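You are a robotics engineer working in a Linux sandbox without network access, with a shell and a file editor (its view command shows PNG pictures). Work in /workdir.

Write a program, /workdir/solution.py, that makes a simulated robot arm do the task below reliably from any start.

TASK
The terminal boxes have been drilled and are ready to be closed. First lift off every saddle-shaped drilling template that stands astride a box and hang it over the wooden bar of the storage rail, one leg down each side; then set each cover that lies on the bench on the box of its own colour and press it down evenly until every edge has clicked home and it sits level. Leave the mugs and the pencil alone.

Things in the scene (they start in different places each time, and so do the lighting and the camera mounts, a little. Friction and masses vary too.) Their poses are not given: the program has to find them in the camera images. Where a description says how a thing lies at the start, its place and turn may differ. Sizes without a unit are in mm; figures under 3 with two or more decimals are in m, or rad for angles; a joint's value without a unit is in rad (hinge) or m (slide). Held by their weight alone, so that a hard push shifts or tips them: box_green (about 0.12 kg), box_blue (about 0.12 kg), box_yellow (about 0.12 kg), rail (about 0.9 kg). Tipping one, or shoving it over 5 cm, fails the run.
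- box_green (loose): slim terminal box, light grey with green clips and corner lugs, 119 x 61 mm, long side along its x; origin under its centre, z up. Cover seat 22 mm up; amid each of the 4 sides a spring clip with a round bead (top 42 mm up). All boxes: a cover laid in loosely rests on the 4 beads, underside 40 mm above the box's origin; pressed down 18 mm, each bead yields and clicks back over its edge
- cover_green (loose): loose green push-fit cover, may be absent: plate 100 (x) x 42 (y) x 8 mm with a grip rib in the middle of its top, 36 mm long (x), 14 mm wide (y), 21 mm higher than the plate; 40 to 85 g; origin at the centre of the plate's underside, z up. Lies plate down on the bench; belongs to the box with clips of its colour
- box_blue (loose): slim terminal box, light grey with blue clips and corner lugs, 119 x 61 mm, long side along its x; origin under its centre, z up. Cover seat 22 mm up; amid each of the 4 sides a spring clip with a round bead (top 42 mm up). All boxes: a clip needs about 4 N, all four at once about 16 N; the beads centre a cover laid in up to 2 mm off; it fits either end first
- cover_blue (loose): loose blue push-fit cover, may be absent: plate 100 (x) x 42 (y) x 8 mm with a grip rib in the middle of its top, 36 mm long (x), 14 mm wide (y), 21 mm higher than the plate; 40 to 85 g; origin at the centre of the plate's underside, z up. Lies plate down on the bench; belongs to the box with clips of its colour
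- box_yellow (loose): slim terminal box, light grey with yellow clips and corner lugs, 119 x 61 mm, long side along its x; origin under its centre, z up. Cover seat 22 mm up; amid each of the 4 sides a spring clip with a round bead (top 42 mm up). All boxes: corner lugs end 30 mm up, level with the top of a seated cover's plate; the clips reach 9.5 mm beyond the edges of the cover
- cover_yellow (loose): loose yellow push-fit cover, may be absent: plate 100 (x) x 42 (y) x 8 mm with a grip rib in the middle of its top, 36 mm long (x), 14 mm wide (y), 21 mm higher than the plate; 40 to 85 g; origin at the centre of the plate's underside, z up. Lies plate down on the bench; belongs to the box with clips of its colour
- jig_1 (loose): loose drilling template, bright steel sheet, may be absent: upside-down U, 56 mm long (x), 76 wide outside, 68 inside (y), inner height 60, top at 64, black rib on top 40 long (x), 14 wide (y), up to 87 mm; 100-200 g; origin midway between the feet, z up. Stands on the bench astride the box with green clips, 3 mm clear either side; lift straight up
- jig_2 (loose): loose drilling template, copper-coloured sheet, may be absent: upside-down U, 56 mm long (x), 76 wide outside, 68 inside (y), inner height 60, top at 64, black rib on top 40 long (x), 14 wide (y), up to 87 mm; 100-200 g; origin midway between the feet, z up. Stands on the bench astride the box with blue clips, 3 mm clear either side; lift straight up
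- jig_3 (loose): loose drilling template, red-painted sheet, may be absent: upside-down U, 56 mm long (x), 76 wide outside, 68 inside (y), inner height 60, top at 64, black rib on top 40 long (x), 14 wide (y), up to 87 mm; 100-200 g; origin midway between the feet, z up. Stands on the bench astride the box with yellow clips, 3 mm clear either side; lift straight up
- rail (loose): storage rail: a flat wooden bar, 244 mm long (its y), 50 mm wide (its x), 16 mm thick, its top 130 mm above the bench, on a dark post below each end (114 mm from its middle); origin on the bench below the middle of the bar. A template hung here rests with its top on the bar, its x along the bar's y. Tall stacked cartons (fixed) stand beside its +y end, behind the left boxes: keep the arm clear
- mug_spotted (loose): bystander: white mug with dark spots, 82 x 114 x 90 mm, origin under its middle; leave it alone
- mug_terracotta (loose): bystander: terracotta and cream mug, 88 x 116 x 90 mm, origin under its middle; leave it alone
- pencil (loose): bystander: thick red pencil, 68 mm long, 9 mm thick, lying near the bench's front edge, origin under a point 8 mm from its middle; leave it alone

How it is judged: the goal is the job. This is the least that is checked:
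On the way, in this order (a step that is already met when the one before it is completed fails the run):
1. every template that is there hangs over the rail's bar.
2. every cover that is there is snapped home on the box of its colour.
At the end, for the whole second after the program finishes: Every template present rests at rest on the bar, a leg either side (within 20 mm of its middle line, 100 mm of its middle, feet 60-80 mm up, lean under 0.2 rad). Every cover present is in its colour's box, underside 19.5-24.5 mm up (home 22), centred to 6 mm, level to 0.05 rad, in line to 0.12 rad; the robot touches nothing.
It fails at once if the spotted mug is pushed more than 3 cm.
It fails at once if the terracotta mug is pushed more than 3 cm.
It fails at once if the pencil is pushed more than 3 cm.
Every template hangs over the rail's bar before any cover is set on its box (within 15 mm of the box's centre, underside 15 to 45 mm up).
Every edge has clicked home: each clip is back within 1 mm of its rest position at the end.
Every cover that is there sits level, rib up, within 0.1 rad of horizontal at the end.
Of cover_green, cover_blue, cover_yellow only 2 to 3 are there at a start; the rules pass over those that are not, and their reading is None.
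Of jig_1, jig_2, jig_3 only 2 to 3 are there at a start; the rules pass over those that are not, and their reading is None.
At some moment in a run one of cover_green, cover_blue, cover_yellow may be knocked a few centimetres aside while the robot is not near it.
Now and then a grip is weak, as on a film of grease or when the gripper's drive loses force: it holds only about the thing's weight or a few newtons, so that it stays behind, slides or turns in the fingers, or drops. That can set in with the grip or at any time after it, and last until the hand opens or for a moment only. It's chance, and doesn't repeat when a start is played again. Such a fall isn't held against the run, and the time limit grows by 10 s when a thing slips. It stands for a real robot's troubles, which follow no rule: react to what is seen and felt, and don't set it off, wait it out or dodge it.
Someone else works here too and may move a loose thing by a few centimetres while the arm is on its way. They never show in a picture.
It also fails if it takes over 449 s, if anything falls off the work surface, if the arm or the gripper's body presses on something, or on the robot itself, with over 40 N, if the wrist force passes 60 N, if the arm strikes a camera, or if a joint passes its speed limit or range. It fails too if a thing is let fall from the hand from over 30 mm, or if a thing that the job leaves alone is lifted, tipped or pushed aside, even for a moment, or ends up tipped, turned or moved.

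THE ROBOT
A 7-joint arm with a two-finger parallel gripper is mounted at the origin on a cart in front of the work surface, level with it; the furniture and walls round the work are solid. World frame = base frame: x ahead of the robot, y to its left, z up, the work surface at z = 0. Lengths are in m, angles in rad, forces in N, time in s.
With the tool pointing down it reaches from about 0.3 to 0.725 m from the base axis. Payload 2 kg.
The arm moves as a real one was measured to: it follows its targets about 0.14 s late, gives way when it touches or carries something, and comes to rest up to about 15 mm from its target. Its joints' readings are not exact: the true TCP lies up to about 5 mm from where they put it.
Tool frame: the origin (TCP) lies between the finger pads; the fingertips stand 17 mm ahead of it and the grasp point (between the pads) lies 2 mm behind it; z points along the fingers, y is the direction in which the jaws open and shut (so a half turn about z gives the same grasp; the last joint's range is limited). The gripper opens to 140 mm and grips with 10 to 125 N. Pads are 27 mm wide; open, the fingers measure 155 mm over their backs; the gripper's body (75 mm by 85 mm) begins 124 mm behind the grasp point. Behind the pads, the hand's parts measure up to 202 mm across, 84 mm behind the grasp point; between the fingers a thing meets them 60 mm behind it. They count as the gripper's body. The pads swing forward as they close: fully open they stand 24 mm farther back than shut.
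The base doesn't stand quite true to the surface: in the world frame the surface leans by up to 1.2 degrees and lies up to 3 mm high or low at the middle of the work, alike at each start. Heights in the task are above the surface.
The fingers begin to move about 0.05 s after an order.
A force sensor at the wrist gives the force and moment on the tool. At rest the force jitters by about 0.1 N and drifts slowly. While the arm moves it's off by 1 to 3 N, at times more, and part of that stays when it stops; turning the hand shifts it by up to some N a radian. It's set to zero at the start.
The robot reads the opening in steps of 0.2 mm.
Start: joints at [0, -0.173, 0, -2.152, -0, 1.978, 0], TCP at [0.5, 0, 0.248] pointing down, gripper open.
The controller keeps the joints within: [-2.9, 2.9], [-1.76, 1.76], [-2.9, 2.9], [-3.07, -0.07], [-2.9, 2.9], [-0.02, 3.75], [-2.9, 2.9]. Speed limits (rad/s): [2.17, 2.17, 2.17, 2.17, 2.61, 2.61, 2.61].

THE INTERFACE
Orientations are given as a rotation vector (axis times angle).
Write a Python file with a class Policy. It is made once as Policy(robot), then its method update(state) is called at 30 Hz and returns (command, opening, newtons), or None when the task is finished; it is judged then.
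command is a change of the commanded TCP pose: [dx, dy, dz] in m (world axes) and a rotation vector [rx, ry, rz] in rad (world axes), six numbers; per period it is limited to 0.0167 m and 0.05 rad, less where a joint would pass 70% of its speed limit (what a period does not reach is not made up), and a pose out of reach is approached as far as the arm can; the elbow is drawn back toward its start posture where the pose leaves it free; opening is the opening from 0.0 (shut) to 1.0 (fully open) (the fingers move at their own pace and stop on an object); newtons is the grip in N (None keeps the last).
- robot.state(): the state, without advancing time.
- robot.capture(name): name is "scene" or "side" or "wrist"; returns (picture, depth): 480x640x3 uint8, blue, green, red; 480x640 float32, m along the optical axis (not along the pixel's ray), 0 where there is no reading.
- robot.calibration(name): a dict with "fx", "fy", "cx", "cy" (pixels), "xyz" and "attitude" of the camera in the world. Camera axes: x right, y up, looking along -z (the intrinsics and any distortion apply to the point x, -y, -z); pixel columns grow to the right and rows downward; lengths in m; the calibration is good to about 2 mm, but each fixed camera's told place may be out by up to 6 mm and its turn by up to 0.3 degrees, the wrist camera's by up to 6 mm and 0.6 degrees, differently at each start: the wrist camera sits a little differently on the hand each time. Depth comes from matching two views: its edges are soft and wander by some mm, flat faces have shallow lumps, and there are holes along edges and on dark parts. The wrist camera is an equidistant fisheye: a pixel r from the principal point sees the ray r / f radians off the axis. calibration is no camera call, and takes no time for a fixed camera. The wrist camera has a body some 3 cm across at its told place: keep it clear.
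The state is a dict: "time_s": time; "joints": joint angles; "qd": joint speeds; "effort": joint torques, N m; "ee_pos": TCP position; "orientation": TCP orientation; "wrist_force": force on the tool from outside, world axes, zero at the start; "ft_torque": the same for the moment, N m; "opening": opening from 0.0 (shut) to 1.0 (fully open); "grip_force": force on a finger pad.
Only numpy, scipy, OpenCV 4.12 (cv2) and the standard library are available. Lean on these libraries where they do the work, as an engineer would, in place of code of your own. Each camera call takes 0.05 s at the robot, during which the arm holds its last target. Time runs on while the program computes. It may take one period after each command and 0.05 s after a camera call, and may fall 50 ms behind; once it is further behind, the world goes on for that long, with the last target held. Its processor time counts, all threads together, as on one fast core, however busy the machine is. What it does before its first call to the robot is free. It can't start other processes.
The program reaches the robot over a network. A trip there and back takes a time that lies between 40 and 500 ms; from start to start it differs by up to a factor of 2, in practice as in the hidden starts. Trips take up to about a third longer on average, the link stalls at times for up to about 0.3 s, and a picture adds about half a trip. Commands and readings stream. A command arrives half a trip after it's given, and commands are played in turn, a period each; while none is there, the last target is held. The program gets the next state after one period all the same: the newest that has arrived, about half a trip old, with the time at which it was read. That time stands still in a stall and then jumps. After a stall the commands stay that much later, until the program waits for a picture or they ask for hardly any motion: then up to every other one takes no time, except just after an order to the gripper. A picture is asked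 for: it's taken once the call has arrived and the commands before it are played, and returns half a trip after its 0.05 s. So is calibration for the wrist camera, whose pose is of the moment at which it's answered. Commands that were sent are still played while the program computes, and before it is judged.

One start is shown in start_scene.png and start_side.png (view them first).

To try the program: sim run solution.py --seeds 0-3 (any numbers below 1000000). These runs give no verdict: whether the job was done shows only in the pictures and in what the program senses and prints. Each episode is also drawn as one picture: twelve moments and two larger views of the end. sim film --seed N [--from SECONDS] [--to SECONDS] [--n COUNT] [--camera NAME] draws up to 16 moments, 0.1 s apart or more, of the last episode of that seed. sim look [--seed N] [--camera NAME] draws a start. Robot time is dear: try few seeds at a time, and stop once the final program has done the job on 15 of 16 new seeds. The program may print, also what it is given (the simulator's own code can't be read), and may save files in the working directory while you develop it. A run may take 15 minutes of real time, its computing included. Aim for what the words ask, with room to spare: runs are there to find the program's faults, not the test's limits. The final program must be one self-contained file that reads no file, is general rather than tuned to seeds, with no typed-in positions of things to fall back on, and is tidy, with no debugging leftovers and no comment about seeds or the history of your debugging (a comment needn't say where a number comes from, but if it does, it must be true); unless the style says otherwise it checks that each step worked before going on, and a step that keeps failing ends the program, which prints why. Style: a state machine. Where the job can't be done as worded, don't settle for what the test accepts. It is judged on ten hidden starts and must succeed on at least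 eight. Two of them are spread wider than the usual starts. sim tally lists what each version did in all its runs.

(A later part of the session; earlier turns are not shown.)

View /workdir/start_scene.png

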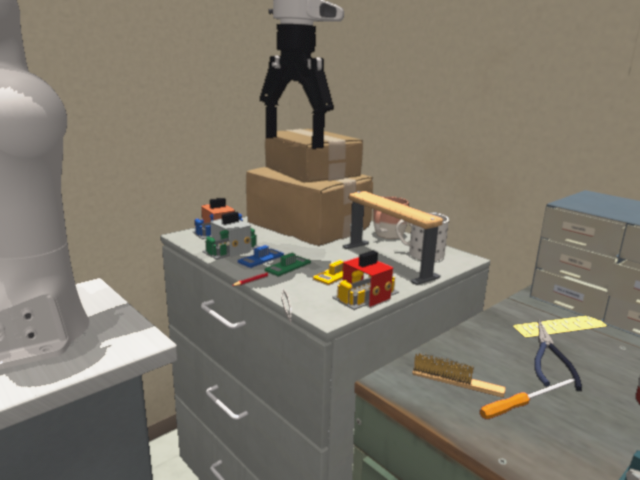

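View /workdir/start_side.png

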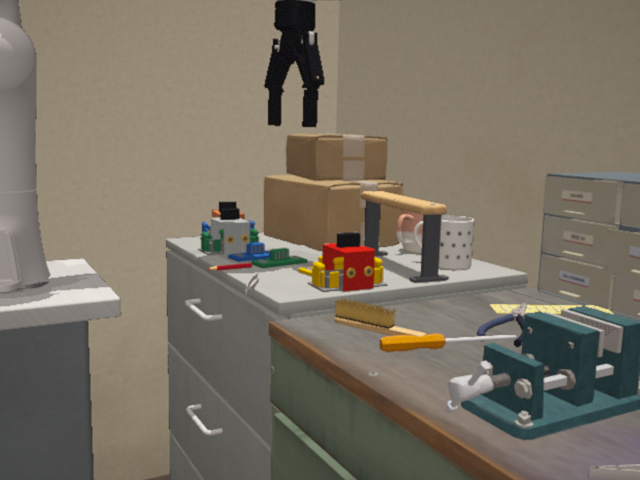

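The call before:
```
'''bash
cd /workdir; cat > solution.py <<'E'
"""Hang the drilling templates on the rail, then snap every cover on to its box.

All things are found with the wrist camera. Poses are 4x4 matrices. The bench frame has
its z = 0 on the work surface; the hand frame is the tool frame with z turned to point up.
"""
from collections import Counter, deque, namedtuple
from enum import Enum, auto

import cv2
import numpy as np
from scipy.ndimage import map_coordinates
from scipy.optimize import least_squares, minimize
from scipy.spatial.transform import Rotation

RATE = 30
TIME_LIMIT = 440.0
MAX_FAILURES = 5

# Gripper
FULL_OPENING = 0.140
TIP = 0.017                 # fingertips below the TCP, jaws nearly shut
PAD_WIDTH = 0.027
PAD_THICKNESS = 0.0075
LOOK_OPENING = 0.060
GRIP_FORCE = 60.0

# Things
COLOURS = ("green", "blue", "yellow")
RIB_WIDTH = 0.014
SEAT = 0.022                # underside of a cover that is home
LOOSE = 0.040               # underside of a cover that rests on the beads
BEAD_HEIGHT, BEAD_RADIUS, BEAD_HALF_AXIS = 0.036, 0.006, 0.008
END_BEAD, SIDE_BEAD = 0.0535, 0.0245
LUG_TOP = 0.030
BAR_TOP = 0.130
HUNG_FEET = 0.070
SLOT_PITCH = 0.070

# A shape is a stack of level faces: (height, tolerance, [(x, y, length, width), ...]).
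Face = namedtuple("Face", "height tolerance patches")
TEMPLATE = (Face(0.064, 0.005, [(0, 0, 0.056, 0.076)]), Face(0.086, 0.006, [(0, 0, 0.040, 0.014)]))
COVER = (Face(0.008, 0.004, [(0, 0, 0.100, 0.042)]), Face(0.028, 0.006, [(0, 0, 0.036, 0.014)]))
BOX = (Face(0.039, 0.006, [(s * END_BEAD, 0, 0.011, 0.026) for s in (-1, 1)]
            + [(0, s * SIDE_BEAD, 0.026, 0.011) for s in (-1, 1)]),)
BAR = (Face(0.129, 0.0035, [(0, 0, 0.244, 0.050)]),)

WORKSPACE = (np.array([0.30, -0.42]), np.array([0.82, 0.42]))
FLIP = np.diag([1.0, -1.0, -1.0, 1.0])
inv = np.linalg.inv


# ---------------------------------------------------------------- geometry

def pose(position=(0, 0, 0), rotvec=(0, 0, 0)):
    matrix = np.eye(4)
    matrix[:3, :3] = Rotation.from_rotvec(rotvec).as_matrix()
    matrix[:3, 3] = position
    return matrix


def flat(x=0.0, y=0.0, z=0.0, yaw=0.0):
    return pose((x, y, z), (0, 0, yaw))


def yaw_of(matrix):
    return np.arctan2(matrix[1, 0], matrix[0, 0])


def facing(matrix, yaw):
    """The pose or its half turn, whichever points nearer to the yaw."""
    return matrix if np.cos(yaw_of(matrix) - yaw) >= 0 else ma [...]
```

```text
data/p_2209963.pkl True [ 1.1   0.06 -1.6   0.    0.   -2.79] 0.1402434800000001
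 bench at [500.    -0.     3.04] 0.013681280000000129
 T [([471.3, 137.4, 0.0, 45.6], 0.85, 0.63), ([484.5, -196.2, 0.0, 31.2], 0.84, 0.6), ([449.8, 243.4, 0.0, -110.0], 0.84, 0.58), ([616.2, 49.1, 0.0, 133.6], -0.85, 0.08)]
 R [([658.0, -144.7, 0.0, 1526.0], 0.9, 0.53), ([661.0, -76.0, 0.0, 1524.8], 0.56, 0.53)]
  green [([491.6, -75.9, 0.0, 139.1], 0.9, 0.51), ([726.3, -76.3, 0.0, -1571.2], 0.0, 0.0)] 
        [([526.0, 240.9, 0.0, -1578.0], 0.46, 0.18), ([372.0, 252.6, 0.0, 1458.2], 0.4, 0.18)]
  blue [([726.3, -76.3, 0.0, -1571.2], 0.0, 0.0), ([645.3, 27.3, 0.0, -1.4], 0.0, 0.0)] 
        [([365.4, 133.3, 0.0, 54.5], 0.43, 0.16), ([341.3, -299.9, 0.0, 1145.1], 0.37, 0.0)]
  yellow [([458.8, 43.1, 0.0, -124.3], 0.87, 0.62), ([726.3, -76.3, 0.0, -1571.2], 0.0, 0.0)] 
        [([408.6, -208.0, 0.0, -1132.0], 0.41, 0.14), ([484.1, -195.6, 0.0, 47.9], 0.85, 0.31)]
2.245844599
data/p_2209977.pkl True [-2.43 -1.23 -1.23  0.   -0.   -5.46] 0.14205471000000003
 bench at [500.    0.    6.3] 0.00875768999999993
 T [([436.2, 166.7, 0.0, 55.3], 0.83, 0.62), ([488.8, -188.3, 0.0, -94.3], 0.83, 0.61), ([437.2, 260.2, 0.0, 113.6], 0.79, 0.54), ([674.9, -60.1, 0.0, -51.9], 0.24, 0.0)]
 R [([622.1, -138.4, 0.0, 1494.2], 0.85, 0.48), ([627.7, -64.0, 0.0, 1499.3], 0.57, 0.47)]
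  green [([441.2, 73.0, 0.0, -43.3], 0.89, 0.55), ([725.4, -78.4, 0.0, 1478.1], 0.45, 0.0)] 
        [([412.6, -172.1, 0.0, 1118.0], 0.36, 0.14), ([560.5, -198.9, 0.0, 1480.9], 0.5, 0.16)]
  blue [([527.2, -94.4, 0.0, -77.5], 0.91, 0.58), ([725.4, -78.4, 0.0, 1478.1], 0.45, 0.0)] 
        [([362.6, 248.9, 0.0, -1139.0], 0.35, 0.12), ([513.8, 272.5, 0.0, -1122.4], 0.36, 0.11)]
  yellow [([499.8, -32.9, 0.0, -136.3], 0.86, 0.62), ([725.4, -78.4, 0.0, 1478.1], 0.45, 0.0)] 
        [([513.6, 173.1, 0.0, -1458.0], 0.4, 0.2), ([360.9, 156.7, 0.0, -1123.2], 0.35, 0.15)]
2.1551528899999997
data/p_2210047.pkl True [ 5.22 -2.12  3.26  0.    0.    5.05] 0.14085853999999998
 bench at [500.     0.    -0.58] 0.010719080000000325
 T [([479.4, 138.0, 0.0, -32.6], 0.92, 0.69), ([438.3, 234.3, 0.0, 0.7], 0.88, 0.61), ([488.4, -192.3, 0.0, -37.0], 0.83, 0.62), ([617.1, 48.5, 0.0, 109.7], -0.96, 0.07)]
 R [([671.4, -141.8, 0.0, 1493.6], 0.92, 0.35), ([675.8, -83.9, 0.0, 1454.7], 0.68, 0.32)]
  green [([645.3, 28.3, 0.0, -1.1], 0.0, 0.0), ([685.0, 364.2, 0.0, 122.2], 0.61, 0.0)] 
        [([515.1, 243.1, 0.0, -1318.9], 0.46, 0.17), ([362.3, 223.5, 0.0, -1119.5], 0.36, 0.14)]
  blue [([479.2, 45.5, 0.0, 78.2], 0.92, 0.6), ([645.3, 28.3, 0.0, -1.1], 0.0, 0.0)] 
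        [([412.0, -198.1, 0.0, -1349.7], 0.42, 0.15), ([489.0, -193.9, 0.0, -38.0], 0.85, 0.3)]
  yellow [([437.9, -60.7, 0.0, -1.4], 0.89, 0.61), ([645.2, 28.3, 0.0, -5.0], 0.0, 0.0)] 
        [([481.4, 139.2, 0.0, -56.1], 0.89, 0.34), ([403.5, 138.7, 0.0, -1428.8], 0.4, 0.18)]
2.1666196189999996
data/p_2210051.pkl True [ 0.32 -1.63 -3.98 -0.   -0.   -4.35] 0.14318354000000078
 bench at [500.    -0.    -0.06] 0.010004159999999374
 T [([430.5, 134.3, 0.0, -6.1], 0.88, 0.65), ([506.4, -204.1, 0.0, -32.9], 0.87, 0.61), ([435.3, 238.7, 0.0, -38.2], 0.73, 0.58), ([433.4, 189.7, 0.0, -36.6], 0.07, 0.51)]
 R [([654.2, -142.8, 0.0, -1436.8], 0.9, 0.57), ([643.3, -60.0, 0.0, -1441.1], 0.6, 0.56)]
  green [([479.1, 3.3, 0.0, 188.1], 0.89, 0.57), ([645.3, 28.2, 0.0, -2.1], 0.0, 0.0)] 
        [([515.1, 240.3, 0.0, -1480.1], 0.46, 0.16), ([360.7, 242.9, 0.0, 1486.0], 0.44, 0.18)]
  blue [([455.4, -55.6, 0.0, 179.4], 0.93, 0.62), ([645.3, 28.2, 0.0, -2.1], 0.0, 0.0)] 
        [([428.7, -203.0, 0.0, -1450.8], 0.45, 0.19), ([506.4, -203.9, 0.0, -55.1], 0.88, 0.33)]
  yellow [([645.2, 28.2, 0.0, -3.4], 0.0, 0.0), ([690.7, 364.7, 0.0, 125.2], 0.6, 0.0)] 
        [([506.0, 123.2, 0.0, 1123.8], 0.36, 0.14), ([354.3, 138.6, 0.0, 1485.4], 0.42, 0.17)]
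2.18072864
data/p_2210055.pkl True [ 2.04  0.28  5.45  0.    0.   -7.78] 0.13841716000000126
 bench at [500.    -0.     2.96] 0.009798640000001413
 T [([468.7, 145.0, 0.0, 47.3], 0.86, 0.63), ([506.5, -198.7, 0.0, -0.1], 0.84, 0.62), ([485.6, 268.9, 0.0, 102.1], 0.81, 0.55), ([618.4, 45.4, 0.0, 151.3], -0.99, 0.07)]
 R [([653.5, -136.8, 0.0, -1453.1], 0.9, 0.53), ([647.4, -86.2, 0.0, -1458.6], 0.59, 0.49)]
  green [([484.5, -110.6, 0.0, 205.5], 0.84, 0.57), ([667.9, 26.3, 0.0, 19.8], 0.0, 0.0)] 
        [([411.9, 251.7, 0.0, -1076.1], 0.36, 0.11), ([485.0, 270.2, 0.0, 75.0], 0.8, 0.3)]
  blue [([455.3, 34.0, 0.0, 47.3], 0.87, 0.61), ([667.9, 26.3, 0.0, 19.8], 0.0, 0.0)] 
        [([365.5, 143.9, 0.0, -53.9], 0.4, 0.13), ([470.6, 145.7, 0.0, 86.8], 0.81, 0.3)]
  yellow [([454.7, -28.4, 0.0, 30.3], 0.86, 0.63), ([667.9, 26.3, 0.0, 19.8], 0.0, 0.0)] 
        [([428.9, -200.9, 0.0, 1440.4], 0.41, 0.13), ([343.2, -297.7, 0.0, 1128.6], 0.37, 0.0)]
2.177851310000001
data/p_2210073.pkl True [ 0.35  1.54 -0.82  0.   -0.   -6.23] 0.14163105999999992
 bench at [499.99  -0.01  -0.91] 0.008467759999998492
 T [([445.8, 126.7, 0.0, 95.7], 0.87, 0.66), ([475.4, 281.3, 0.0, -0.4], 0.82, 0.56), ([619.1, 48.3, 0.0, 121.3], -0.88, 0.07), ([677.1, -366.0, 0.0, 804.0], 0.73, 0.0)]
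 R [([683.0, -129.0, 0.0, -1559.3], 0.94, 0.55), ([682.3, -56.1, 0.0, -1563.1], 0.7, 0.56)]
  green [([433.5, 138.4, 0.0, -1526.6], 0.0, 0.0), ([679.3, 363.0, 0.0, 240.2], 0.56, 0.0)] 
        [([369.6, 275.2, 0.0, 86.4], 0.41, 0.1), ([548.6, 267.2, 0.0, 1128.8], 0.35, 0.13)]
  blue [([534.3, -74.0, 0.0, -89.1], 0.9, 0.61), ([433.8, 138.4, 0.0, -1519.1], 0.0, 0.0)] 
        [([521.7, 146.2, 0.0, -1109.4], 0.36, 0.17), ([447.2, 129.3, 0.0, 86.2], 0.86, 0.34)]
  yellow [([466.1, 30.5, 0.0, 16.6], 0.9, 0.63), ([437.1, -220.1, 0.0, -139.1], 0.09, 0.06)] 
        [([445.3, -230.0, 0.0, -102.3], 0.84, 0.62), ([471.4, -157.3, 0.0, 1134.4], 0.38, 0.19)]
2.170143078999999
data/q_1093.pkl True [-1.57  4.33 -0.2   0.   -0.   -5.22] 0.1333866300000004
 bench at [500.    -0.     2.29] 0.012175530000000379
 T [([454.9, 164.1, 0.0, -117.4], 0.85, 0.63), ([487.6, 265.1, 0.0, -97.0], 0.79, 0.58), ([616.7, 47.3, 0.0, 117.9], -0.85, 0.07), ([606.3, -190.9, 0.0, 823.3], 0.0, 0.0)]
 R [([676.0, -144.0, 0.0, -1569.9], 0.88, 0.56), ([675.5, -94.1, 0.0, -1565.2], 0.57, 0.54)]
  green [([462.6, 60.3, 0.0, 95.3], 0.76, 0.19), ([470.0, 149.9, 0.0, 24.0], 0.37, 0.0)] 
        [([381.6, 158.5, 0.0, -1137.1], 0.4, 0.11), ([533.7, 161.6, 0.0, -1454.1], 0.36, 0.13)]
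  blue [([469.8, -121.8, 0.0, 157.7], 0.85, 0.56), ([462.6, 60.3, 0.0, 91.6], 0.16, 0.0)] 
        [([409.7, 280.6, 0.0, 1129.1], 0.37, 0.12), ([485.2, 267.9, 0.0, -47.7], 0.81, 0.26)]
  yellow [([512.2, -27.3, 0.0, -180.0], 0.91, 0.63), ([462.6, 60.3, 0.0, 91.6], 0.16, 0.0)] 
        [([447.1, -229.9, 0.0, -37.0], 0.77, 0.56), ([469.8, -157.3, 0.0, 1139.0], 0.38, 0.18)]
2.2508218399999986
True [-2.1   4.13 -0.04  0.   -0.   -4.01]
True [-1.75  4.24 -0.27 -0.    0.   -4.88]
0 2.2 [([447.1, -230.0, 0.0, -37.5], 0.77, 0.56)] [447.1, -232.9, 0.0, -62.9] [([469.7, -121.8, 0.0, 158.6], 0.85, 0.56)] 
part 2.2 [([447.9, -229.9, 0.0, -36.4], 0.79, 0.56)] [447.1, -232.9, 0.0, -62.3] [([469.6, -121.7, 0.0, 164.8], 0.85, 0.54)] 
shut 2.3 [([447.4, -229.7, 0.0, -32.2], 0.81, 0.6)] [447.1, -232.9, 0.0, -62.1] [([469.6, -121.9, 0.0, 158.5], 0.87, 0.56)] 
y0 2.2 [([447.6, -232.2, 0.0, -57.3], 0.78, 0.53)] [447.7, -233.9, 0.0, -60.1] [([470.0, -123.1, 0.0, 159.7], 0.95, 0.56)] 
y90 2.5 [([448.6, -232.0, 0.0, -64.2], 0.82, 0.63)] [448.2, -232.6, 0.0, -57.8] [([471.2, -122.4, 0.0, 167.5], 0.86, 0.58)] [([678.0, -144.0, 0.0, -1570.8], 0.89, 0.85)]
rail 2.2 [([450.5, -231.9, 0.0, -72.5], 0.84, 0.63)] [449.2, -231.7, 0.0, -57.4] [([471.7, -122.1, 0.0, 168.2], 0.79, 0.59)] [([679.0, -145.8, 0.0, -1561.4], 0.86, 0.58)]
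y0b 2.1 [([447.6, -232.6, 0.0, -70.1], 0.81, 0.55)] [447.9, -233.6, 0.0, -60.1] [([470.4, -122.8, 0.0, 171.7], 0.86, 0.59)] 
b160 1.5 [([446.9, -234.0, 0.0, -47.7], 0.85, 0.56)] [447.7, -234.6, 0.0, -59.6] [([470.0, -125.1, 0.0, 164.6], 0.93, 0.58)] 
b110 1.4 [([447.2, -233.7, 0.0, -52.0], 0.87, 0.58)] [447.5, -234.4, 0.0, -57.2] [([469.6, -125.2, 0.0, 163.0], 0.95, 0.59)] 
x0 1.3 [([446.9, -233.4, 0.0, -47.8], 0.86, 0.56)] [447.4, -234.4, 0.0, -56.7] [([469.6, -125.1, 0.0, 161.0], 0.94, 0.59)] 
x1 1.4 [([447.0, -233.2, 0.0, -44.6], 0.85, 0.57)] [447.4, -234.4, 0.0, -58.7] [([469.6, -125.1, 0.0, 160.4], 0.95, 0.59)] 
x2 1.3 [([446.9, -233.6, 0.0, -47.5], 0.88, 0.59)] [447.5, -234.4, 0.0, -58.2] [([469.4, -125.0, 0.0, 168.9], 0.94, 0.59)] 
x3 1.4 [([447.2, -233.2, 0.0, -47.0], 0.88, 0.6)] [447.5, -234.4, 0.0, -58.9] [([469.5, -125.1, 0.0, 161.4], 0.95, 0.59)] 
yy0 1.4 [([447.4, -233.3, 0.0, -56.1], 0.88, 0.57)] [447.5, -234.4, 0.0, -58.7] [([469.6, -124.9, 0.0, 162.1], 0.95, 0.6)] 
yy1 1.3 [([447.3, -233.3, 0.0, -46.0], 0.87, 0.56)] [447.4, -234.3, 0.0, -57.3] [([469.3, -124.9, 0.0, 161.0], 0.97, 0.6)] 
yy2 1.4 [([447.1, -233.4, 0.0, -49.3], 0.88, 0.56)] [447.5, -234.3, 0.0, -58.2] [([469.4, -124.9, 0.0, 154.3], 0.95, 0.6)] 
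yy3 1.3 [([447.5, -233.6, 0.0, -52.4], 0.89, 0.56)] [447.5, -234.3, 0.0, -57.9] [([469.6, -124.8, 0.0, 159.9], 0.95, 0.6)] 
back0 1.4 [([447.4, -233.8, 0.0, -54.7], 0.9, 0.56)] [447.5, -234.3, 0.0, -58.1] [([469.5, -124.9, 0.0, 154.1], 0.94, 0.61)] 
back1 1.4 [([447.2, -233.3, 0.0, -51.4], 0.86, 0.53)] [447.5, -234.3, 0.0, -57.3] [([469.5, -124.9, 0.0, 160.3], 0.94, 0.59)] 
back2 1.4 [([447.1, -233.3, 0.0, -44.9], 0.86, 0.56)] [447.4, -234.4, 0.0, -57.5] [([469.4, -125.1, 0.0, 160.4], 0.96, 0.6)] 
c110 1.8 [([446.8, -229.9, 0.0, -39.3], 0.88, 0.7)] [446.8, -233.3, 0.0, -66.3] [([468.7, -122.2, 0.0, 155.6], 0.92, 0.57)] 
j160 2.1 [([468.6, -154.0, 0.0, 1121.9], 0.35, 0.22)] None [([430.5, -60.9, 0.0, 17.8], 0.75, 0.59)]
```

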